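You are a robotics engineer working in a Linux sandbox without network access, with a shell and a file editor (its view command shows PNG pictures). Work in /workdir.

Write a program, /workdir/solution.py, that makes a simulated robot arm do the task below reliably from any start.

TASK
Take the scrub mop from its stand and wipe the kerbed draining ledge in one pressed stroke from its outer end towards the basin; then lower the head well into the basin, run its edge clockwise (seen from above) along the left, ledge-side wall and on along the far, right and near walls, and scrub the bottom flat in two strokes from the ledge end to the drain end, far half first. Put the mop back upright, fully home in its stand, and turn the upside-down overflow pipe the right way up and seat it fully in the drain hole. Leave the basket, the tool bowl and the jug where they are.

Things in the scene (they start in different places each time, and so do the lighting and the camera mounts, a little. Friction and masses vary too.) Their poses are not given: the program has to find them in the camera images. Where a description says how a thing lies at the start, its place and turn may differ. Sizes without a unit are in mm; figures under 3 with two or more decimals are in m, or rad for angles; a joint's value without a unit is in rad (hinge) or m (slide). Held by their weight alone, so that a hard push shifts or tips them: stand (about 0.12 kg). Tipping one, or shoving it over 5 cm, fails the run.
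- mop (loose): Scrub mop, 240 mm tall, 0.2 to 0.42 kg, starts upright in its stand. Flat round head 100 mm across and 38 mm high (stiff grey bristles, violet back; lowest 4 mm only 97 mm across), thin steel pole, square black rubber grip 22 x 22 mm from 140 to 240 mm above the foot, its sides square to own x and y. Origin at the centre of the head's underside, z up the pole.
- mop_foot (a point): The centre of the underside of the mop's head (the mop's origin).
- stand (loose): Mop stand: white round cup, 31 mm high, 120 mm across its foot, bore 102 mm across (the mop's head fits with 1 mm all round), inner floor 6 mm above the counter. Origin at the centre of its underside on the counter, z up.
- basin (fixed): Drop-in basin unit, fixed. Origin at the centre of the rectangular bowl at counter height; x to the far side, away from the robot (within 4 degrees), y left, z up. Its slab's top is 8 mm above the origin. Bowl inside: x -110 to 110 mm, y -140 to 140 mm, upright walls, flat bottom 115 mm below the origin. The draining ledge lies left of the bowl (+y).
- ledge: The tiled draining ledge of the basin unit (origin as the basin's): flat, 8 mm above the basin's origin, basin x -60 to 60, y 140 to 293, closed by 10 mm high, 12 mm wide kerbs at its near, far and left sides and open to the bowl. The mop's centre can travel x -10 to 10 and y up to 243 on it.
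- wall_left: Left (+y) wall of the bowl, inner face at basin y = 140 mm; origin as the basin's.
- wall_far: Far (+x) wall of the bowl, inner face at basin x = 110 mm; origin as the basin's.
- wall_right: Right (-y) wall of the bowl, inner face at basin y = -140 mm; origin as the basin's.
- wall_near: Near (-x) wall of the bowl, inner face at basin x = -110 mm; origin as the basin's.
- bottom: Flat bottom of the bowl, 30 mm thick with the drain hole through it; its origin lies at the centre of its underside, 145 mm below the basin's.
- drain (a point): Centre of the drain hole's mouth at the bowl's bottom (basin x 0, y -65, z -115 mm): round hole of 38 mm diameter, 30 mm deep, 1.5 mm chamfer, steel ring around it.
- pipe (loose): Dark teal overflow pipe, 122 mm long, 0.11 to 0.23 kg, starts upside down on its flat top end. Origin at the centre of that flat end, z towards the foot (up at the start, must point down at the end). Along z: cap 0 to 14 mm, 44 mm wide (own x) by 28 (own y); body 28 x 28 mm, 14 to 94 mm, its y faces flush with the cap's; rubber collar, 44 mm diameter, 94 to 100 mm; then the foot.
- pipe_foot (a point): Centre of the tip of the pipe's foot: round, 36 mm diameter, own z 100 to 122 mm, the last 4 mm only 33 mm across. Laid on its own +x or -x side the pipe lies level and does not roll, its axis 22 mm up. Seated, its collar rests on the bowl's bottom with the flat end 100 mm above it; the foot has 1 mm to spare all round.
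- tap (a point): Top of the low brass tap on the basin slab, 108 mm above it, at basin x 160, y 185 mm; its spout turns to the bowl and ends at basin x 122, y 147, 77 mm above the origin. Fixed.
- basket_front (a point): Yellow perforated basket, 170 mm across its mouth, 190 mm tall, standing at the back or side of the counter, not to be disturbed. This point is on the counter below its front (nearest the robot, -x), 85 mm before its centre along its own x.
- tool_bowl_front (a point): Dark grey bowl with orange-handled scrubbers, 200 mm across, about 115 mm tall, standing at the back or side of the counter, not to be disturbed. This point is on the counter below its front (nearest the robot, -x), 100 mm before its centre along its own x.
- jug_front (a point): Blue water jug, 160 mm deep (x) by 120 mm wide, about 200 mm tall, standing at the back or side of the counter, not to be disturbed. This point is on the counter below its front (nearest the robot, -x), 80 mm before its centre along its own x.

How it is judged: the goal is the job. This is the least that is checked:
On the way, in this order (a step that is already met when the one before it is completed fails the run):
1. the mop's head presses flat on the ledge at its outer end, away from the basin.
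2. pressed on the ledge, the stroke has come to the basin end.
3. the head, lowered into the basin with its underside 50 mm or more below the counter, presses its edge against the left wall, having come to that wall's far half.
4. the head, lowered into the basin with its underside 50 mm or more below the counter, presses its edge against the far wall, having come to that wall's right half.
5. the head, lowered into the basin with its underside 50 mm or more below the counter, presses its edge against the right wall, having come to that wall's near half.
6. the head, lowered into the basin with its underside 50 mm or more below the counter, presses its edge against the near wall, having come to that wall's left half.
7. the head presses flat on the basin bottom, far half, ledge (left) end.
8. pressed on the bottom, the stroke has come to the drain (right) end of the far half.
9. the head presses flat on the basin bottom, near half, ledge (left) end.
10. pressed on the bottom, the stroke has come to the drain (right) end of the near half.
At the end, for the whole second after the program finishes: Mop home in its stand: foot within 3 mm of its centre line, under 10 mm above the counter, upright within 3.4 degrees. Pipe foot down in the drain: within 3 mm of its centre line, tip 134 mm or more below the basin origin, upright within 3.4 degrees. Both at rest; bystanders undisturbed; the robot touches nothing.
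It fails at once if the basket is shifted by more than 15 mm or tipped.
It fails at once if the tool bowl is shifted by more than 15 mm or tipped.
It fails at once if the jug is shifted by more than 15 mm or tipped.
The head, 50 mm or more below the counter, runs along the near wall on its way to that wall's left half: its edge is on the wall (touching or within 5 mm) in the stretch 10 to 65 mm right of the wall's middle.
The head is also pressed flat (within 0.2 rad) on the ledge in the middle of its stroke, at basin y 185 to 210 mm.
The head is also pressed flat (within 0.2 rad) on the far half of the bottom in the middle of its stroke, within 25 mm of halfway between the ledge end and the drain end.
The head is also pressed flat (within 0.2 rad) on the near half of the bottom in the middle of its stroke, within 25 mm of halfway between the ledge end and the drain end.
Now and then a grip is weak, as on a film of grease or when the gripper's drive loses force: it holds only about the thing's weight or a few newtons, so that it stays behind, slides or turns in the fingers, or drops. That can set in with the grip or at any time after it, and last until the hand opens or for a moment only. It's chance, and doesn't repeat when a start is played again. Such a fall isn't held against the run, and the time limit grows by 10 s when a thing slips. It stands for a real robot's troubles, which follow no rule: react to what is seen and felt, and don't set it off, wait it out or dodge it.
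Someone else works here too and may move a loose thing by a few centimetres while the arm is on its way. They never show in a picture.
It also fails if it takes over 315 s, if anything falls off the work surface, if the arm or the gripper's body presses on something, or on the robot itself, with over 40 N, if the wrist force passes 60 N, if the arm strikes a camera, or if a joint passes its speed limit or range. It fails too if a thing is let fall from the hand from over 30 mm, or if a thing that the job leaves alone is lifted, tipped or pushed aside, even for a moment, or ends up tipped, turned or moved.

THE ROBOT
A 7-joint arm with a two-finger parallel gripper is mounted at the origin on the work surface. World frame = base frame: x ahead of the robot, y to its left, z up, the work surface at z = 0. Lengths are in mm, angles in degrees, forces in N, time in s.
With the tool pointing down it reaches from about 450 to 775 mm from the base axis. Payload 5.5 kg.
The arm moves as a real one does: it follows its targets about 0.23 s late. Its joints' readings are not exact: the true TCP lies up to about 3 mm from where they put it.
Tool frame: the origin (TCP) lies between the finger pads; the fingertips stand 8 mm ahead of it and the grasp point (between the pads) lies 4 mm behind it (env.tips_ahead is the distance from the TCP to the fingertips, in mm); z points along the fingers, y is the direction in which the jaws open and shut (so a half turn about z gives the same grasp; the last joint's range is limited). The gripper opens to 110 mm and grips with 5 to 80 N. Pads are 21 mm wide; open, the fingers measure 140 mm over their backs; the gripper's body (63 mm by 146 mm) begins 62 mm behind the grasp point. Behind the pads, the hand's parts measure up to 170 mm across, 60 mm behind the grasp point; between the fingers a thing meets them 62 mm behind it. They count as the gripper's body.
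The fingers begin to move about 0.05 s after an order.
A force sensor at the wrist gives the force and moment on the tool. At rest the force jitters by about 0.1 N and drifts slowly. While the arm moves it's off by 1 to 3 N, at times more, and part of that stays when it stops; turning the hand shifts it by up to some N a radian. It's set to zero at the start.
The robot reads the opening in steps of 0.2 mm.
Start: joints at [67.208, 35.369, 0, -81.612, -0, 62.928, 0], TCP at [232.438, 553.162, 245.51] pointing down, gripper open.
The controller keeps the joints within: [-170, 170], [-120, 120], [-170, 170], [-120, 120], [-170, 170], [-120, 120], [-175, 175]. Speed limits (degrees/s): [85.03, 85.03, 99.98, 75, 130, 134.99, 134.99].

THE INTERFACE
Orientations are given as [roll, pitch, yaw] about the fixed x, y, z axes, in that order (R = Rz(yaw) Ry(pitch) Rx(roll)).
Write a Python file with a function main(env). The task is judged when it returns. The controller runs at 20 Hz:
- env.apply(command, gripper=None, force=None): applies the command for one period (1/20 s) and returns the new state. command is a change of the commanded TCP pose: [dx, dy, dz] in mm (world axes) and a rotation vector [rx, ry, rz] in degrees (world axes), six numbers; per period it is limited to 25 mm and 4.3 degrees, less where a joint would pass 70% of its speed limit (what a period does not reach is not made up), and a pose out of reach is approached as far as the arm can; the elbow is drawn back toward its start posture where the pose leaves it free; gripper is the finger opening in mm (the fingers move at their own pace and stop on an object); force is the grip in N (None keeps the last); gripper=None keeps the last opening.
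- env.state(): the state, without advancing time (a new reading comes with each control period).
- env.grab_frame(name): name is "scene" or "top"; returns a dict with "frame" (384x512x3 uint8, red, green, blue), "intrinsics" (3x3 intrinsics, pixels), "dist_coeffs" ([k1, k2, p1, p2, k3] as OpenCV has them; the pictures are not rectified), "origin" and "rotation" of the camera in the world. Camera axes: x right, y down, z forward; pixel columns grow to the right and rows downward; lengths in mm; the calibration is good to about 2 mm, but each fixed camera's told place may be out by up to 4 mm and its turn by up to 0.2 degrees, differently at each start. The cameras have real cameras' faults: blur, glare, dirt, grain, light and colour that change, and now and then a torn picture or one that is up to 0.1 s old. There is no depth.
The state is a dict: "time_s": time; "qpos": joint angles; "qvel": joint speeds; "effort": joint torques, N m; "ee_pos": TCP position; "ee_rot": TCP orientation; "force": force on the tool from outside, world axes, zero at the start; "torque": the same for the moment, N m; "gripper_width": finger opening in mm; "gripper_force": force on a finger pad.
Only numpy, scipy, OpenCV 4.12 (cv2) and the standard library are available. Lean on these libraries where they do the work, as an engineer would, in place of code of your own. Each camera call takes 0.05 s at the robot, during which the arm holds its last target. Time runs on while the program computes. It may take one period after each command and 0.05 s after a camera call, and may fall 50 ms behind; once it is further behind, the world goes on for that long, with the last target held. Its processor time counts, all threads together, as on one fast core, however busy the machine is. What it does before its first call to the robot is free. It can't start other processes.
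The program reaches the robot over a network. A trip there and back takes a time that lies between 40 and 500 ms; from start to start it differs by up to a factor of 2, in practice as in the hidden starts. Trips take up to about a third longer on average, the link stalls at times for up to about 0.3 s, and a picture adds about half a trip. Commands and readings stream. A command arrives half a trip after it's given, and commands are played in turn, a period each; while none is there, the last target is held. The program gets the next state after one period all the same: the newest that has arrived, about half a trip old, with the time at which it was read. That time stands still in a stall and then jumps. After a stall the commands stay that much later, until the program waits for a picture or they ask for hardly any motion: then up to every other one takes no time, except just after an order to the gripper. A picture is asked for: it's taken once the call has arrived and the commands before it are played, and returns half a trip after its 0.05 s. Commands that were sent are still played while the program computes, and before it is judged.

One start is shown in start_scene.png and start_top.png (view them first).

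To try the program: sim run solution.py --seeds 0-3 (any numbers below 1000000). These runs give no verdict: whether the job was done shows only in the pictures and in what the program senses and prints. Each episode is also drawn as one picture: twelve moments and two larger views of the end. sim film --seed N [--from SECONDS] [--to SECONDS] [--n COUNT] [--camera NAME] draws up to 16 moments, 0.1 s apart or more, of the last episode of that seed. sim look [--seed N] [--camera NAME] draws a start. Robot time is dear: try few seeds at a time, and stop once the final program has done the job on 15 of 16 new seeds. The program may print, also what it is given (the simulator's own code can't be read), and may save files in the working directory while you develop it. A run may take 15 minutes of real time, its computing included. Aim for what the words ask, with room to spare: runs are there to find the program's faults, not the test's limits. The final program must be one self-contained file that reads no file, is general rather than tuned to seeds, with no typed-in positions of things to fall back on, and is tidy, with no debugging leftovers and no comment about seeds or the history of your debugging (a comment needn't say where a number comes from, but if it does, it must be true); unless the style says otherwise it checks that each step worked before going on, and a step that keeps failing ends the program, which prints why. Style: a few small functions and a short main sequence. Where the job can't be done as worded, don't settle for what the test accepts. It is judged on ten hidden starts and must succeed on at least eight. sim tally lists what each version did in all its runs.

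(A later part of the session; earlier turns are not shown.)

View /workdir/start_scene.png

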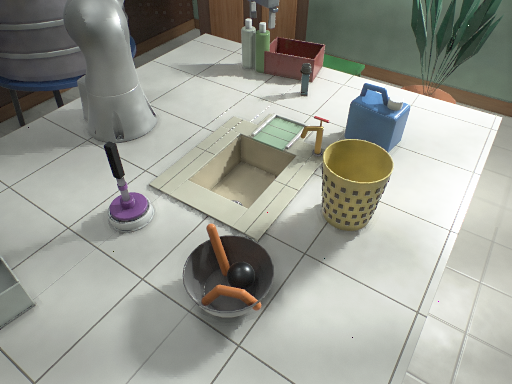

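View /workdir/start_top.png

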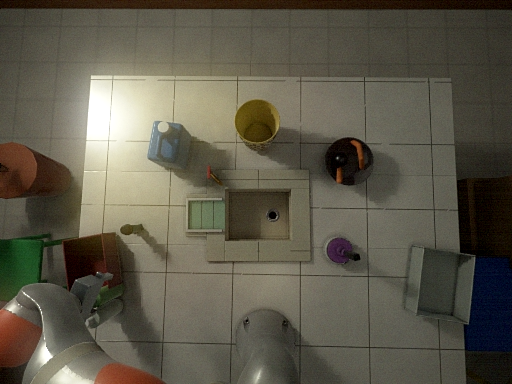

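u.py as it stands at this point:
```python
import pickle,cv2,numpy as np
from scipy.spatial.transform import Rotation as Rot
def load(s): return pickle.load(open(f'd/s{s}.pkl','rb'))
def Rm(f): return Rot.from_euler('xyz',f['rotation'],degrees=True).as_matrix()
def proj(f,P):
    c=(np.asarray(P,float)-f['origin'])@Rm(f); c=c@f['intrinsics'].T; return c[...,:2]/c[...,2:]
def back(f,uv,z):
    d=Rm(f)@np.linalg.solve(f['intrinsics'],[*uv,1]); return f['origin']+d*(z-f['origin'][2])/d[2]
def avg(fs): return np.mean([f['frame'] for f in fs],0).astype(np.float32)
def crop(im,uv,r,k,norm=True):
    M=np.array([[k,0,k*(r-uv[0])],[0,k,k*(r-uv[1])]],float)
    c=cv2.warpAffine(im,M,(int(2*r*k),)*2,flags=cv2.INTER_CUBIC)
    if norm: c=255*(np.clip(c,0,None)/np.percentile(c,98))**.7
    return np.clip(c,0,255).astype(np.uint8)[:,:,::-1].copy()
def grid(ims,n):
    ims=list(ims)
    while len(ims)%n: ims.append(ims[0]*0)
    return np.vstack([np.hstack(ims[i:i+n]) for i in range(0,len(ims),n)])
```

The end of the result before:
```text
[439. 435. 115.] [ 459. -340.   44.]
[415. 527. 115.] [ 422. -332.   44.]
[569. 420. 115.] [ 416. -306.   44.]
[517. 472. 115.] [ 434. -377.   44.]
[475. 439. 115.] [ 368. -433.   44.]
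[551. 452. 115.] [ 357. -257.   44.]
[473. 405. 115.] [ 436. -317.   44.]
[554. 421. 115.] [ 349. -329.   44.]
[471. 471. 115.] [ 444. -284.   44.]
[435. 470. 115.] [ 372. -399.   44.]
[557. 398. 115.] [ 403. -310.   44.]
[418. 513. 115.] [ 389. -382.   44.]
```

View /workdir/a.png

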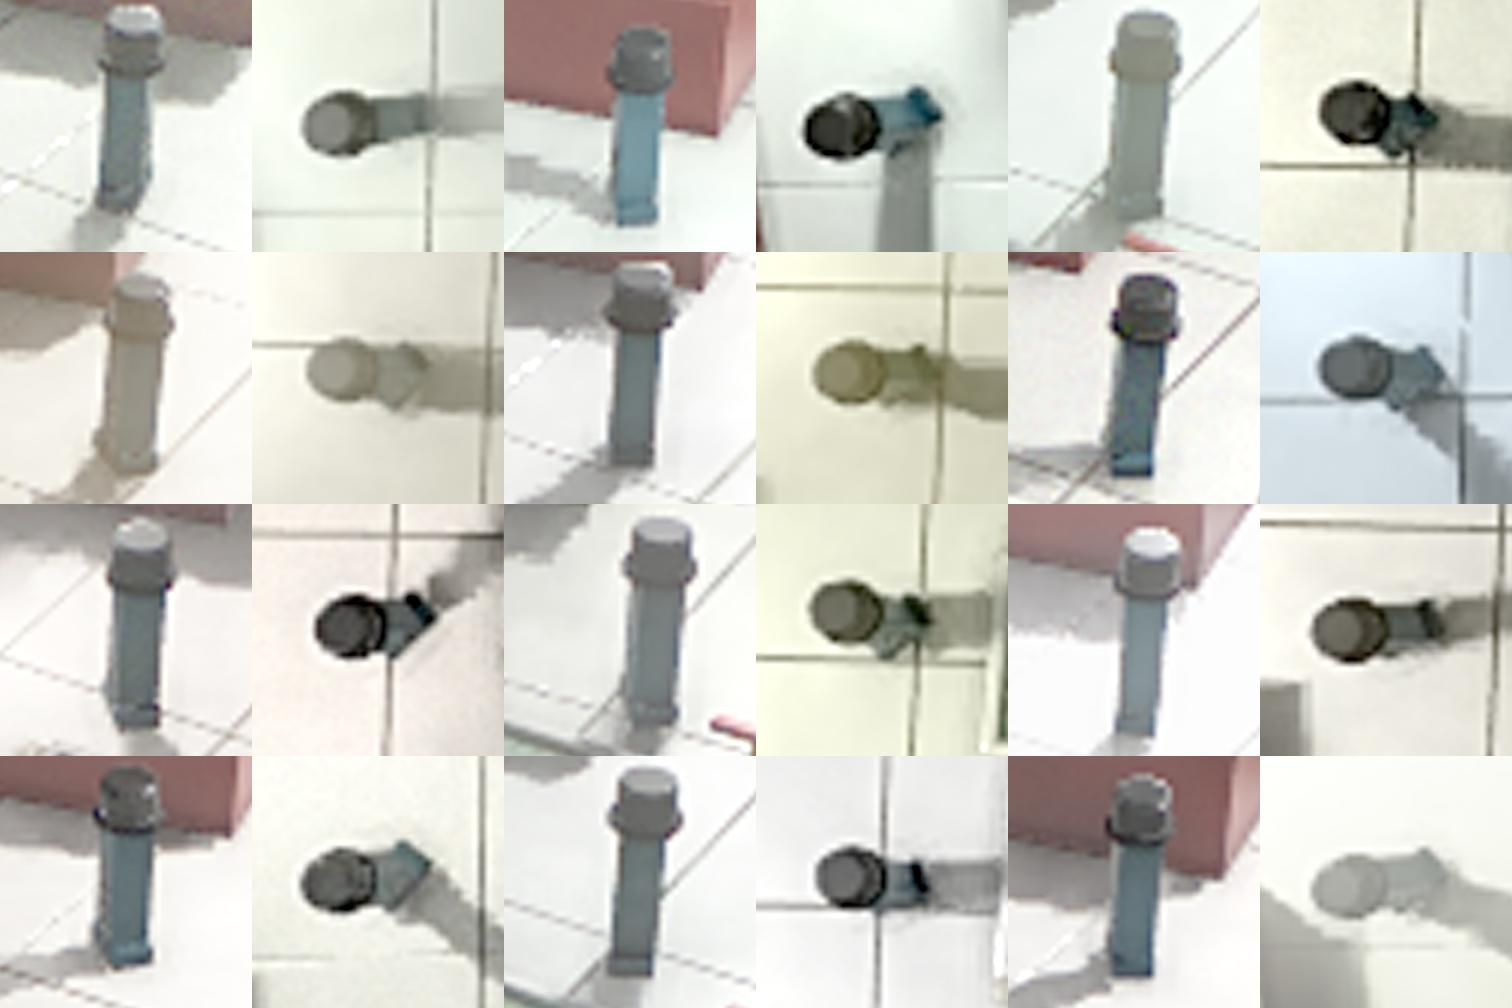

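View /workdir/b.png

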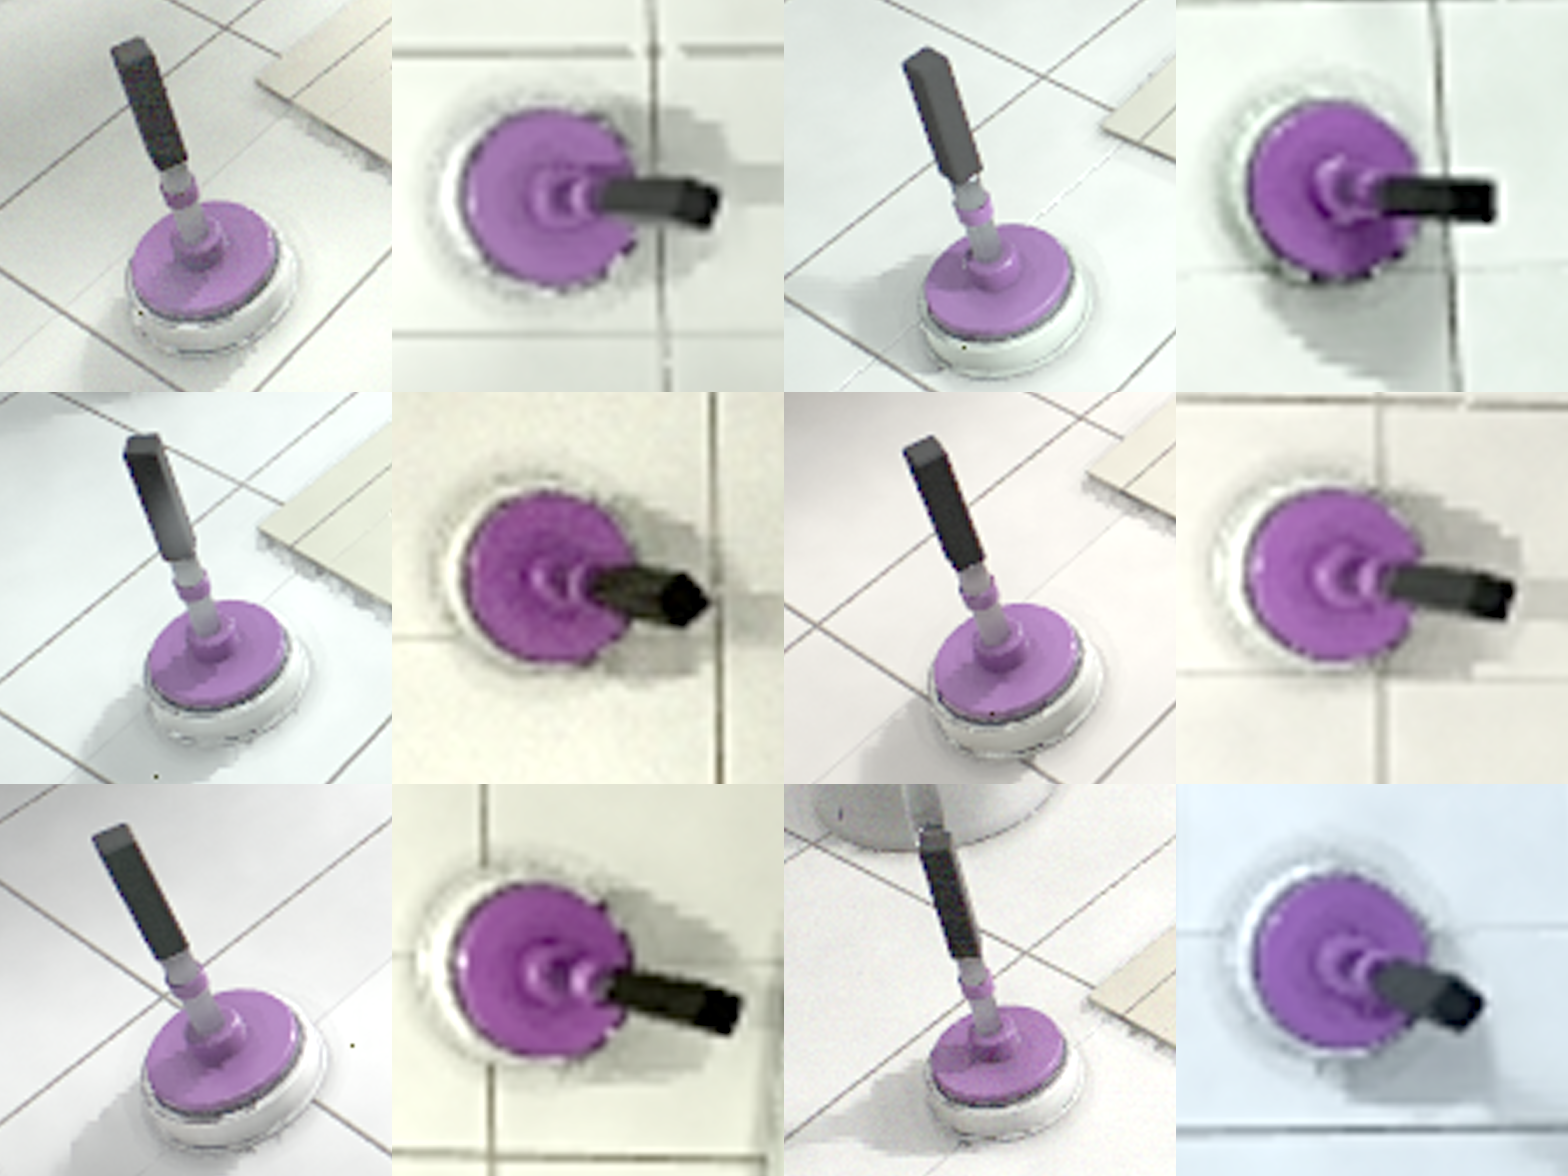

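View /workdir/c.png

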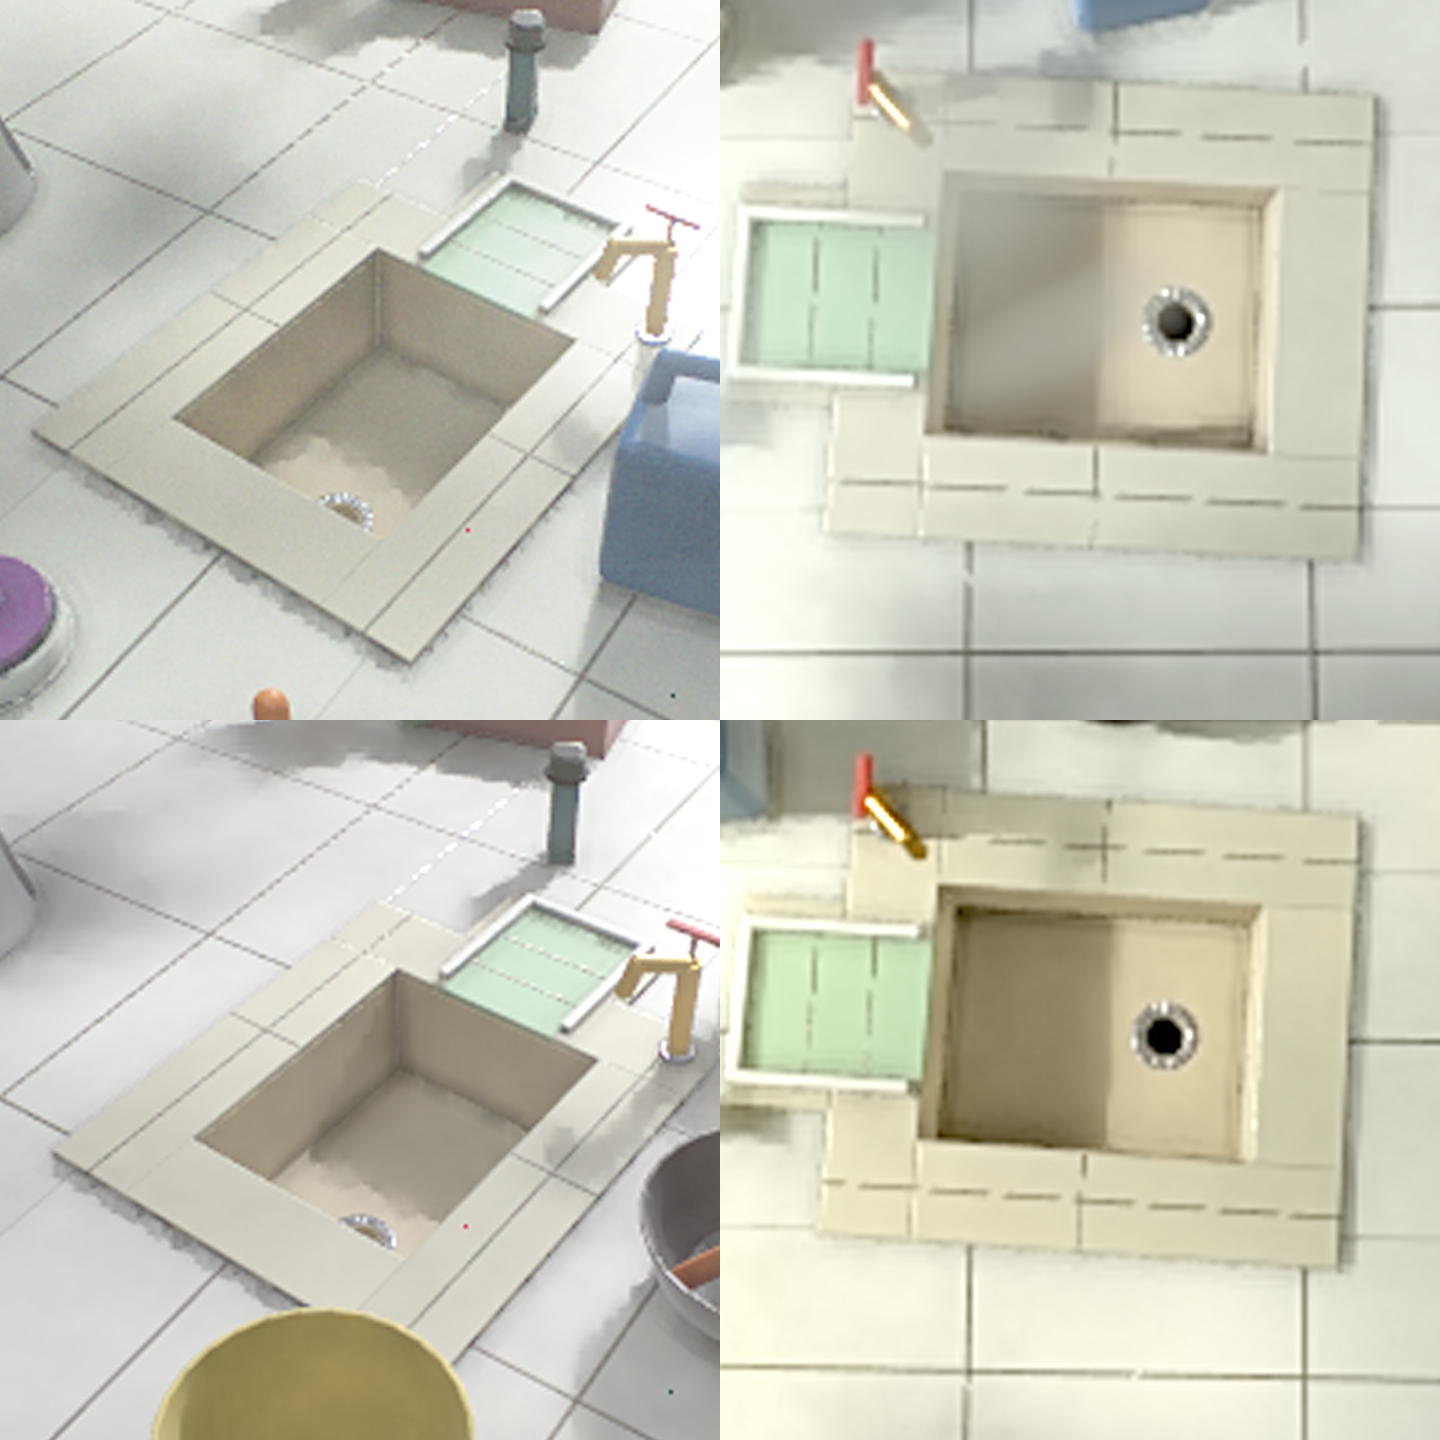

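```bash
cd /workdir; cat > vis.py <<'E'
from collections import namedtuple

import cv2
import numpy as np
from scipy.spatial.transform import Rotation

X, Y, Z = np.eye(3)
Pose = namedtuple("Pose", "p R")


def turn(axis, degrees):
    return Rotation.from_rotvec(np.asarray(axis) * degrees, degrees=True).as_matrix()


def heading(v):
    return np.degrees(np.arctan2(v[1], v[0]))


# ---------------------------------------------------------------- shapes

def prism(ring, z0, z1, dark):
    """Upright convex part: face planes, and points on its edges with the two faces that meet there."""
    n = len(ring)
    low, high = (np.c_[ring, np.full(n, z)] for z in (z0, z1))
    sides = np.cross(np.roll(low, -1, 0) - low, Z)
    sides /= np.linalg.norm(sides, axis=1, keepdims=True)
    samples = []
    for i in range(n):
        j = (i + 1) % n
        for a, b, faces in (low[i], low[j], (i, n)), (high[i], high[j], (i, n + 1)), (low[j], high[j], (i, j)):
            count = int(np.ceil(np.linalg.norm(b - a) / 5))
            samples += [(a + (b - a) * (k + 0.5) / count, (b - a) / count, faces) for k in range(count)]
    points, steps, faces = map(np.array, zip(*samples))
    return dict(normals=np.vstack([sides, -Z, Z]), offsets=np.r_[(sides * low).sum(1), -z0, z1],
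                points=points, steps=steps, faces=faces, dark=dark)


def box(hx, hy, z0, z1, x=0, y=0, dark=True):
    return prism(np.array([[hx, hy], [-hx, hy], [-hx, -hy], [hx, -hy]], float) + [x, y], z0, z1, dark)


def disc(r, z0, z1, y=0, dark=True):
    a = np.linspace(0, 2 * np.pi, 28, endpoint=False)
    return prism(np.c_[r * np.cos(a), r * np.sin(a) + y], z0, z1, dark)


BASIN = [box(110, 140, 8, 8), disc(19, -115, -115, y=-65), box(60, 76.5, 13, 13, y=216.5)]
MOP = [disc(48, 36, 36), box(11, 11, 140, 240)]
PIPE = [box(22, 14, 0, 14), box(14, 14, 14, 94), disc(22, 94, 100), disc(18, 100, 121)]


def visible_edges(shape, eye):
    """Edge points of a shape seen from eye (own frame): place, step along the edge, outward
    direction, and whether the point is on the outline of a part darker than its background."""
    found = []
    for part in shape:
        normals = part["normals"][part["faces"]]
        facing = (part["normals"] @ eye > part["offsets"])[part["faces"]].sum(1)
        keep = (facing == 1) | ((facing == 2) & (normals.prod(1).sum(1) < 0.5))
        points, outline = part["points"][keep], (facing[keep] == 1) & part["dark"]
        seen = np.ones(len(points), bool)
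        for other in shape:
            if other is not part:
                rate = (eye - points) @ other["normals"].T + 1e-9
                t = (other["offsets"] - points @ other["normals"].T) / rate
                enter, leave = np.where(rate < 0, t, -9).max(1), np.where(rate > 0, t, 9).min(1)
                crossed = leave - enter > 1e-4
                seen &= ~(crossed & (leave > 1e-4))
                outline &= ~crossed
        found.append([a[seen] for a in (points, part["steps"][keep], normals[keep].sum(1), outline)])
    return [np.concatenate(a) for a in zip(*found)]


# ---------------------------------------------------------------- vision

class View:
    """The median of a few pictures from one camera, whose told place is corrected by shift."""

    def __init__(self, frames, shift):
        self.K, self.eye = frames[0]["intrinsics"], frames[0]["origin"] + shift
        self.R = Rotation.from_euler("xyz", frames[0]["rotation"], degrees=True).as_matrix()
        image = np.median([f["frame"] for f in frames], axis=0).astype(np.float32)
        self.image = np.log(cv2.undistort(image, self.K, frames[0]["dist_coeffs"]) + 8)
        fine = cv2.resize(self.image, None, fx=2, fy=2, interpolation=cv2.INTER_CUBIC)
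        fine = cv2.GaussianBlur(np.exp(fine).mean(2), (0, 0), 0.9)
        slope = np.dstack(np.gradient(fine)[::-1]) / cv2.blur(fine, (21, 21))[..., None]
        size = np.linalg.norm(slope, axis=2)
        self.slope = slope / (cv2.GaussianBlur(cv2.dilate(size, np.ones((5, 5))), (0, 0), 1.5) + 0.03)[..., None]

    def pixels(self, points):
        h = (points - self.eye) @ (self.R @ self.K.T)
        return (h[..., :2] / h[..., 2:]).astype(np.float32)

    def match(self, shape, pose, shifts):
        """How well (0 to 1) the picture's edges agree with the shape at pose, for each shift."""
        points, steps, outward, outline = visible_edges(shape, (self.eye - pose.p) @ pose.R)
        points = points @ pose.R.T + pose.p
        at = self.pixels(points)
        across = (self.pixels(points + steps @ pose.R.T) - at)[:, ::-1] * np.float32([1, -1])
        across *= np.sign((across * (self.pixels(points + outward @ pose.R.T) - at)).sum(1))[:, None]
        g = cv2.remap(self.slope, 2 * self.pixels(points + shifts[:, None]) + 0.5, None, cv2.INTER_LINEAR)
        rise = g[..., 0] * across[:, 0] + g[..., 1] * across[:, 1]
        skew = g[..., 0] * across[:, 1] - g[..., 1] * across[:, 0]
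        length = np.linalg.norm(across, axis=1)
        return (np.where(outline, rise, 0.5 * abs(rise)) - 0.5 * abs(skew)*np.where(outline,1,.5)).sum(1) / (length*np.where(outline,1,.2)).sum()


def square(reach, step):
    a = np.arange(-reach, reach + step / 2, step)
    return np.stack(np.meshgrid(a, a, [0.0], indexing="ij"), -1).reshape(-1, 3)


def search(views, shape, poses, reach):
    """For each guess, the best match within reach of it; best first."""
    shifts, found = square(reach, 3), []
    for pose in poses:
        score = np.mean([v.match(shape, pose, shifts) for v in views], axis=0)
        found.append((score.max(), Pose(pose.p + shifts[score.argmax()], pose.R)))
    return sorted(found, key=lambda f: -f[0])


def refine(views, shape, pose, slack):
    """Match each picture on its own near pose and cross the lines of sight."""
    shifts = square(slack, slack / 6)
    scores, places, weights = [], [], []
    for view in views:
        score = view.match(shape, pose, shifts)
        ray = (pose.p - view.eye) / np.linalg.norm(pose.p - view.eye)
        scores.append(score.max())
        places.append(shifts[score.argmax(), :2])
        weights.append((np.eye(2) - np.outer(ray[:2], ray[:2])) * max(score.max(), 0.01) ** 2)
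    shift = np.linalg.solve(sum(weights), sum(w @ p for w, p in zip(weights, places)))
    return np.mean(scores), Pose(pose.p + np.r_[shift, 0], pose.R), scores, places


def colour_spot(views, mix, z, size):
    """The place within the arm's reach, at height z, where both pictures show most of a colour."""
    points = square(800, 5).reshape(321, 321, 3)[200:] + z * Z
    maps = []
    for view in views:
        m = cv2.remap(view.image @ np.float32(mix), view.pixels(points), None, cv2.INTER_LINEAR)
        maps.append(cv2.blur(m, (size // 5,) * 2) - cv2.blur(m, (size // 2,) * 2))
    score = np.min(maps, axis=0) * (np.linalg.norm(points, axis=2) < 700)
    return points.reshape(-1, 3)[score.argmax()]
E
cat > t1.py <<'E'
from u import *
from vis import *
import time
np.set_printoptions(precision=2,suppress=True,linewidth=200)
def draw(F,n,v,shape,pose,c,r,k):
    uv=v.pixels(pose.p+pose.R@np.array(c,float)); im=crop(avg(F[n]),uv,r,k)
    p,_,_,o=visible_edges(shape,(v.eye-pose.p)@pose.R)
    for q,oo in zip((v.pixels(p@pose.R.T+pose.p)-uv+r)*k,o): cv2.circle(im,(int(round(q[0])),int(round(q[1]))),1,(0,0,255) if oo else (0,255,0),-1)
    return im
if __name__=='__main__':
  A=[];B=[];C=[]
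  for s in range(20):
    t=time.time()
    F=load(s); V=[View(F[n],0) for n in F]
    l=colour_spot(V,[-1,1.3,-.3],8,110); m=colour_spot(V,[1,-1.6,.6],42,80)
    b=search(V,BASIN,[Pose(l-[0,216,8],turn(Z,a)) for a in range(-4,5,2)],36)[0][1]
    b=max((refine(V,BASIN,Pose(b.p,b.R@turn(Z,a)),9) for a in np.arange(-2,2.1,.25)),key=lambda r:r[0])
    m=search(V,MOP,[Pose(m-36*Z,np.eye(3))],21)[0][1]
    m=max((refine(V,MOP,Pose(m.p,turn(Z,a)),9) for a in range(-45,45,5)),key=lambda r:r[0])
    cells=[Pose(c,np.eye(3)) for c in square(800,100) if c[0]>200 and 400<np.linalg.norm(c)<830]
    ps=search(V,PIPE,cells,51); p=ps[0][1]
    sec=[q for q in ps if np.linalg.norm(q[1].p-p.p)>60][0]
    rs=[refine(V,PIPE,Pose(p.p,turn(Z,a)),7) for a in range(-90,90,5)]; i=np.argmax([r[0] for r in rs]); p=rs[i]
    alt=max(rs[(i+k)%36][0] for k in range(12,25))
    print(s,'B',b[1].p[:2],'%.1f'%heading(b[1].R[:,0]),np.array(b[2]),b[3][0]-b[3][1],'M',m[1].p[:2],'%.0f'%heading(m[1].R[:,0]),np.array(m[2]),m[3][0]-m[3][1])
    print('      P',p[1].p[:2],'r %.0f yaw %.0f rel %.0f'%(np.linalg.norm(p[1].p),heading(p[1].R[:,0]),heading(p[1].R[:,0])-heading(p[1].p)),np.array(p[2]),p[3][0]-p[3][1],'margin %.3f  first %.2f second %.2f t %.1f'%(p[0]-alt,ps[0][0],sec[0],time.time()-t))
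    for n,v in zip(F,V):
        A.append(draw(F,n,v,PIPE,p[1],[0,0,60],21,6)); B.append(draw(F,n,v,MOP,m[1],[0,0,110],*((56,3.5) if n=='scene' else (28,7)))); C.append(draw(F,n,v,BASIN,b[1],[0,60,0],70,5))
  cv2.imwrite('a.png',grid(A[:36],6));cv2.imwrite('b.png',grid(B[:12],4));cv2.imwrite('c.png',grid(C[:4],2))
E
python3 t1.py
```

View /workdir/a.png

View /workdir/b.png

View /workdir/c.png

```text
0 B [537.58  32.79] -3.0 [0.46 0.51] [-9.   1.5] M [ 458.07 -345.01] -25 [0.46 0.37] [  1.5 -13.5]
      P [440.68 441.73] r 624 yaw -75 rel -120 [0.49 0.78] [-5.83  1.17] margin 0.189  first 0.37 second 0.25 t 1.3
1 B [530.02  67.7 ] 3.5 [0.5  0.58] [ 4.5 -7.5] M [ 423.5  -340.25] -10 [0.42 0.29] [ 3. -3.]
      P [416.01 531.59] r 675 yaw -55 rel -107 [0.43 0.67] [ 3.5 -7. ] margin 0.064  first 0.32 second 0.25 t 1.2
2 B [520.9   33.56] -2.5 [0.53 0.51] [-6.   1.5] M [ 416.46 -303.13] -40 [0.4  0.43] [-9.  -4.5]
      P [571.38 426.66] r 713 yaw -50 rel -87 [0.61 0.67] [-5.83  3.5 ] margin 0.092  first 0.39 second 0.26 t 1.3
3 B [509.86  27.37] 0.8 [0.55 0.5 ] [ 0.  -1.5] M [ 441.84 -379.36] -25 [0.47 0.47] [  9. -12.]
      P [519.63 477.82] r 706 yaw -40 rel -83 [0.51 0.63] [ 0.   -2.33] margin 0.078  first 0.45 second 0.25 t 1.3
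4 B [549.21  43.35] -2.8 [0.52 0.48] [-3.   1.5] M [ 364.8  -438.37] -20 [0.48 0.39] [-3.   4.5]
      P [475.69 444.76] r 651 yaw -60 rel -103 [0.6  0.64] [-3.5   4.67] margin 0.121  first 0.38 second 0.27 t 1.4
5 B [544.61  56.33] -1.5 [0.52 0.55] [-1.5 -3. ] M [ 360.18 -257.85] -35 [0.43 0.44] [-4.5 -7.5]
      P [553.02 454.83] r 716 yaw -60 rel -99 [0.71 0.64] [-2.33 -1.17] margin 0.100  first 0.48 second 0.23 t 1.4
6 B [530.63  33.84] -0.5 [0.54 0.37] [0.  1.5] M [ 433.78 -308.77] -15 [0.32 0.39] [-1.5 -4.5]
      P [475.78 407.53] r 626 yaw -50 rel -91 [0.54 0.76] [2.33 3.5 ] margin 0.153  first 0.38 second 0.20 t 1.4
7 B [534.9   61.65] -1.7 [0.53 0.56] [1.5 3. ] M [ 350.52 -332.95] -15 [0.43 0.43] [  7.5 -10.5]
      P [563.3  430.77] r 709 yaw -55 rel -92 [0.66 0.67] [2.33 5.83] margin 0.096  first 0.42 second 0.26 t 1.4
8 B [172.77 294.16] -0.5 [ 0.09 -0.02] [ 9.  -1.5] M [ 444.4  -279.47] -30 [0.43 0.36] [ 3.  -7.5]
      P [472.09 475.83] r 670 yaw -65 rel -110 [0.43 0.76] [ 5.83 -4.67] margin 0.197  first 0.29 second 0.25 t 1.4
9 B [550.76  33.22] 2.3 [0.53 0.5 ] [-9.  0.] M [ 376.12 -408.11] -20 [0.47 0.33] [ 7.5 -1.5]
      P [435.5  477.03] r 646 yaw -45 rel -93 [0.43 0.69] [-8.17  3.5 ] margin 0.049  first 0.34 second 0.24 t 1.3
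10 B [553.81  28.21] -2.5 [0.54 0.53] [1.5 1.5] M [ 403.38 -309.87] -10 [0.36 0.44] [-3. -3.]
      P [556.85 406.39] r 689 yaw -65 rel -101 [0.77 0.68] [1.17 5.83] margin 0.174  first 0.40 second 0.28 t 1.4
11 B [507.73  40.59] -3.0 [0.56 0.46] [ 0. -3.] M [ 388.15 -383.93] -20 [0.45 0.35] [-3. -6.]
      P [416.69 516.88] r 664 yaw -60 rel -111 [0.37 0.58] [ 3.5  -4.67] margin 0.078  first 0.29 second 0.23 t 1.3
12 B [520.82  63.47] -2.0 [0.43 0.42] [ 3. -6.] M [ 360.13 -248.12] -25 [0.47 0.39] [ 1.5 -7.5]
      P [364.89 350.29] r 506 yaw -65 rel -109 [0.67 0.71] [ 7.   -8.17] margin 0.158  first 0.35 second 0.26 t 1.4
13 B [549.67  59.94] -1.2 [0.55 0.53] [-4.5 -3. ] M [ 362.87 -397.03] -15 [0.43 0.5 ] [-7.5 -6. ]
      P [523.74 488.07] r 716 yaw -60 rel -103 [0.71 0.64] [-2.33 -2.33] margin 0.136  first 0.42 second 0.21 t 1.4
14 B [544.83  38.37] 2.8 [0.52 0.51] [-1.5  0. ] M [ 359.79 -403.45] -20 [0.44 0.39] [0.  4.5]
      P [571.64 430.88] r 716 yaw -80 rel -117 [0.69 0.71] [-1.17  3.5 ] margin 0.160  first 0.48 second 0.26 t 1.5
15 B [540.47  59.15] -3.0 [0.49 0.55] [ 1.5 -1.5] M [ 356.75 -402.55] -5 [0.4  0.47] [-6.  -7.5]
      P [377.29 416.26] r 562 yaw -50 rel -98 [0.61 0.64] [ 3.5  -1.17] margin 0.119  first 0.41 second 0.24 t 1.4
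16 B [534.57  36.3 ] -1.0 [0.51 0.59] [4.5 4.5] M [ 405.77 -459.93] 0 [0.33 0.5 ] [ 1.5 -1.5]
      P [500.77 475.13] r 690 yaw -70 rel -113 [0.65 0.65] [5.83 4.67] margin 0.130  first 0.36 second 0.23 t 1.4
17 B [244.38 310.92] 1.2 [0.01 0.03] [12.  6.] M [ 415.65 -384.47] -5 [0.31 0.24] [  1.5 -10.5]
      P [455.95 494.8 ] r 673 yaw -65 rel -112 [0.47 0.78] [ 5.83 -5.83] margin 0.223  first 0.28 second 0.27 t 1.4
18 B [528.21  54.3 ] -2.8 [0.49 0.48] [ 4.5 -3. ] M [ 419.6  -287.67] -15 [0.37 0.35] [ 1.5 -7.5]
      P [483.58 498.36] r 694 yaw -60 rel -106 [0.64 0.67] [ 7.   -2.33] margin 0.124  first 0.36 second 0.24 t 1.5
19 B [525.58  66.31] -2.8 [0.53 0.53] [-6. -3.] M [ 463.32 -315.99] -15 [0.34 0.47] [-10.5  -9. ]
      P [563.42 422.65] r 704 yaw -70 rel -107 [0.75 0.68] [-5.83  0.  ] margin 0.182  first 0.39 second 0.23 t 1.4
```

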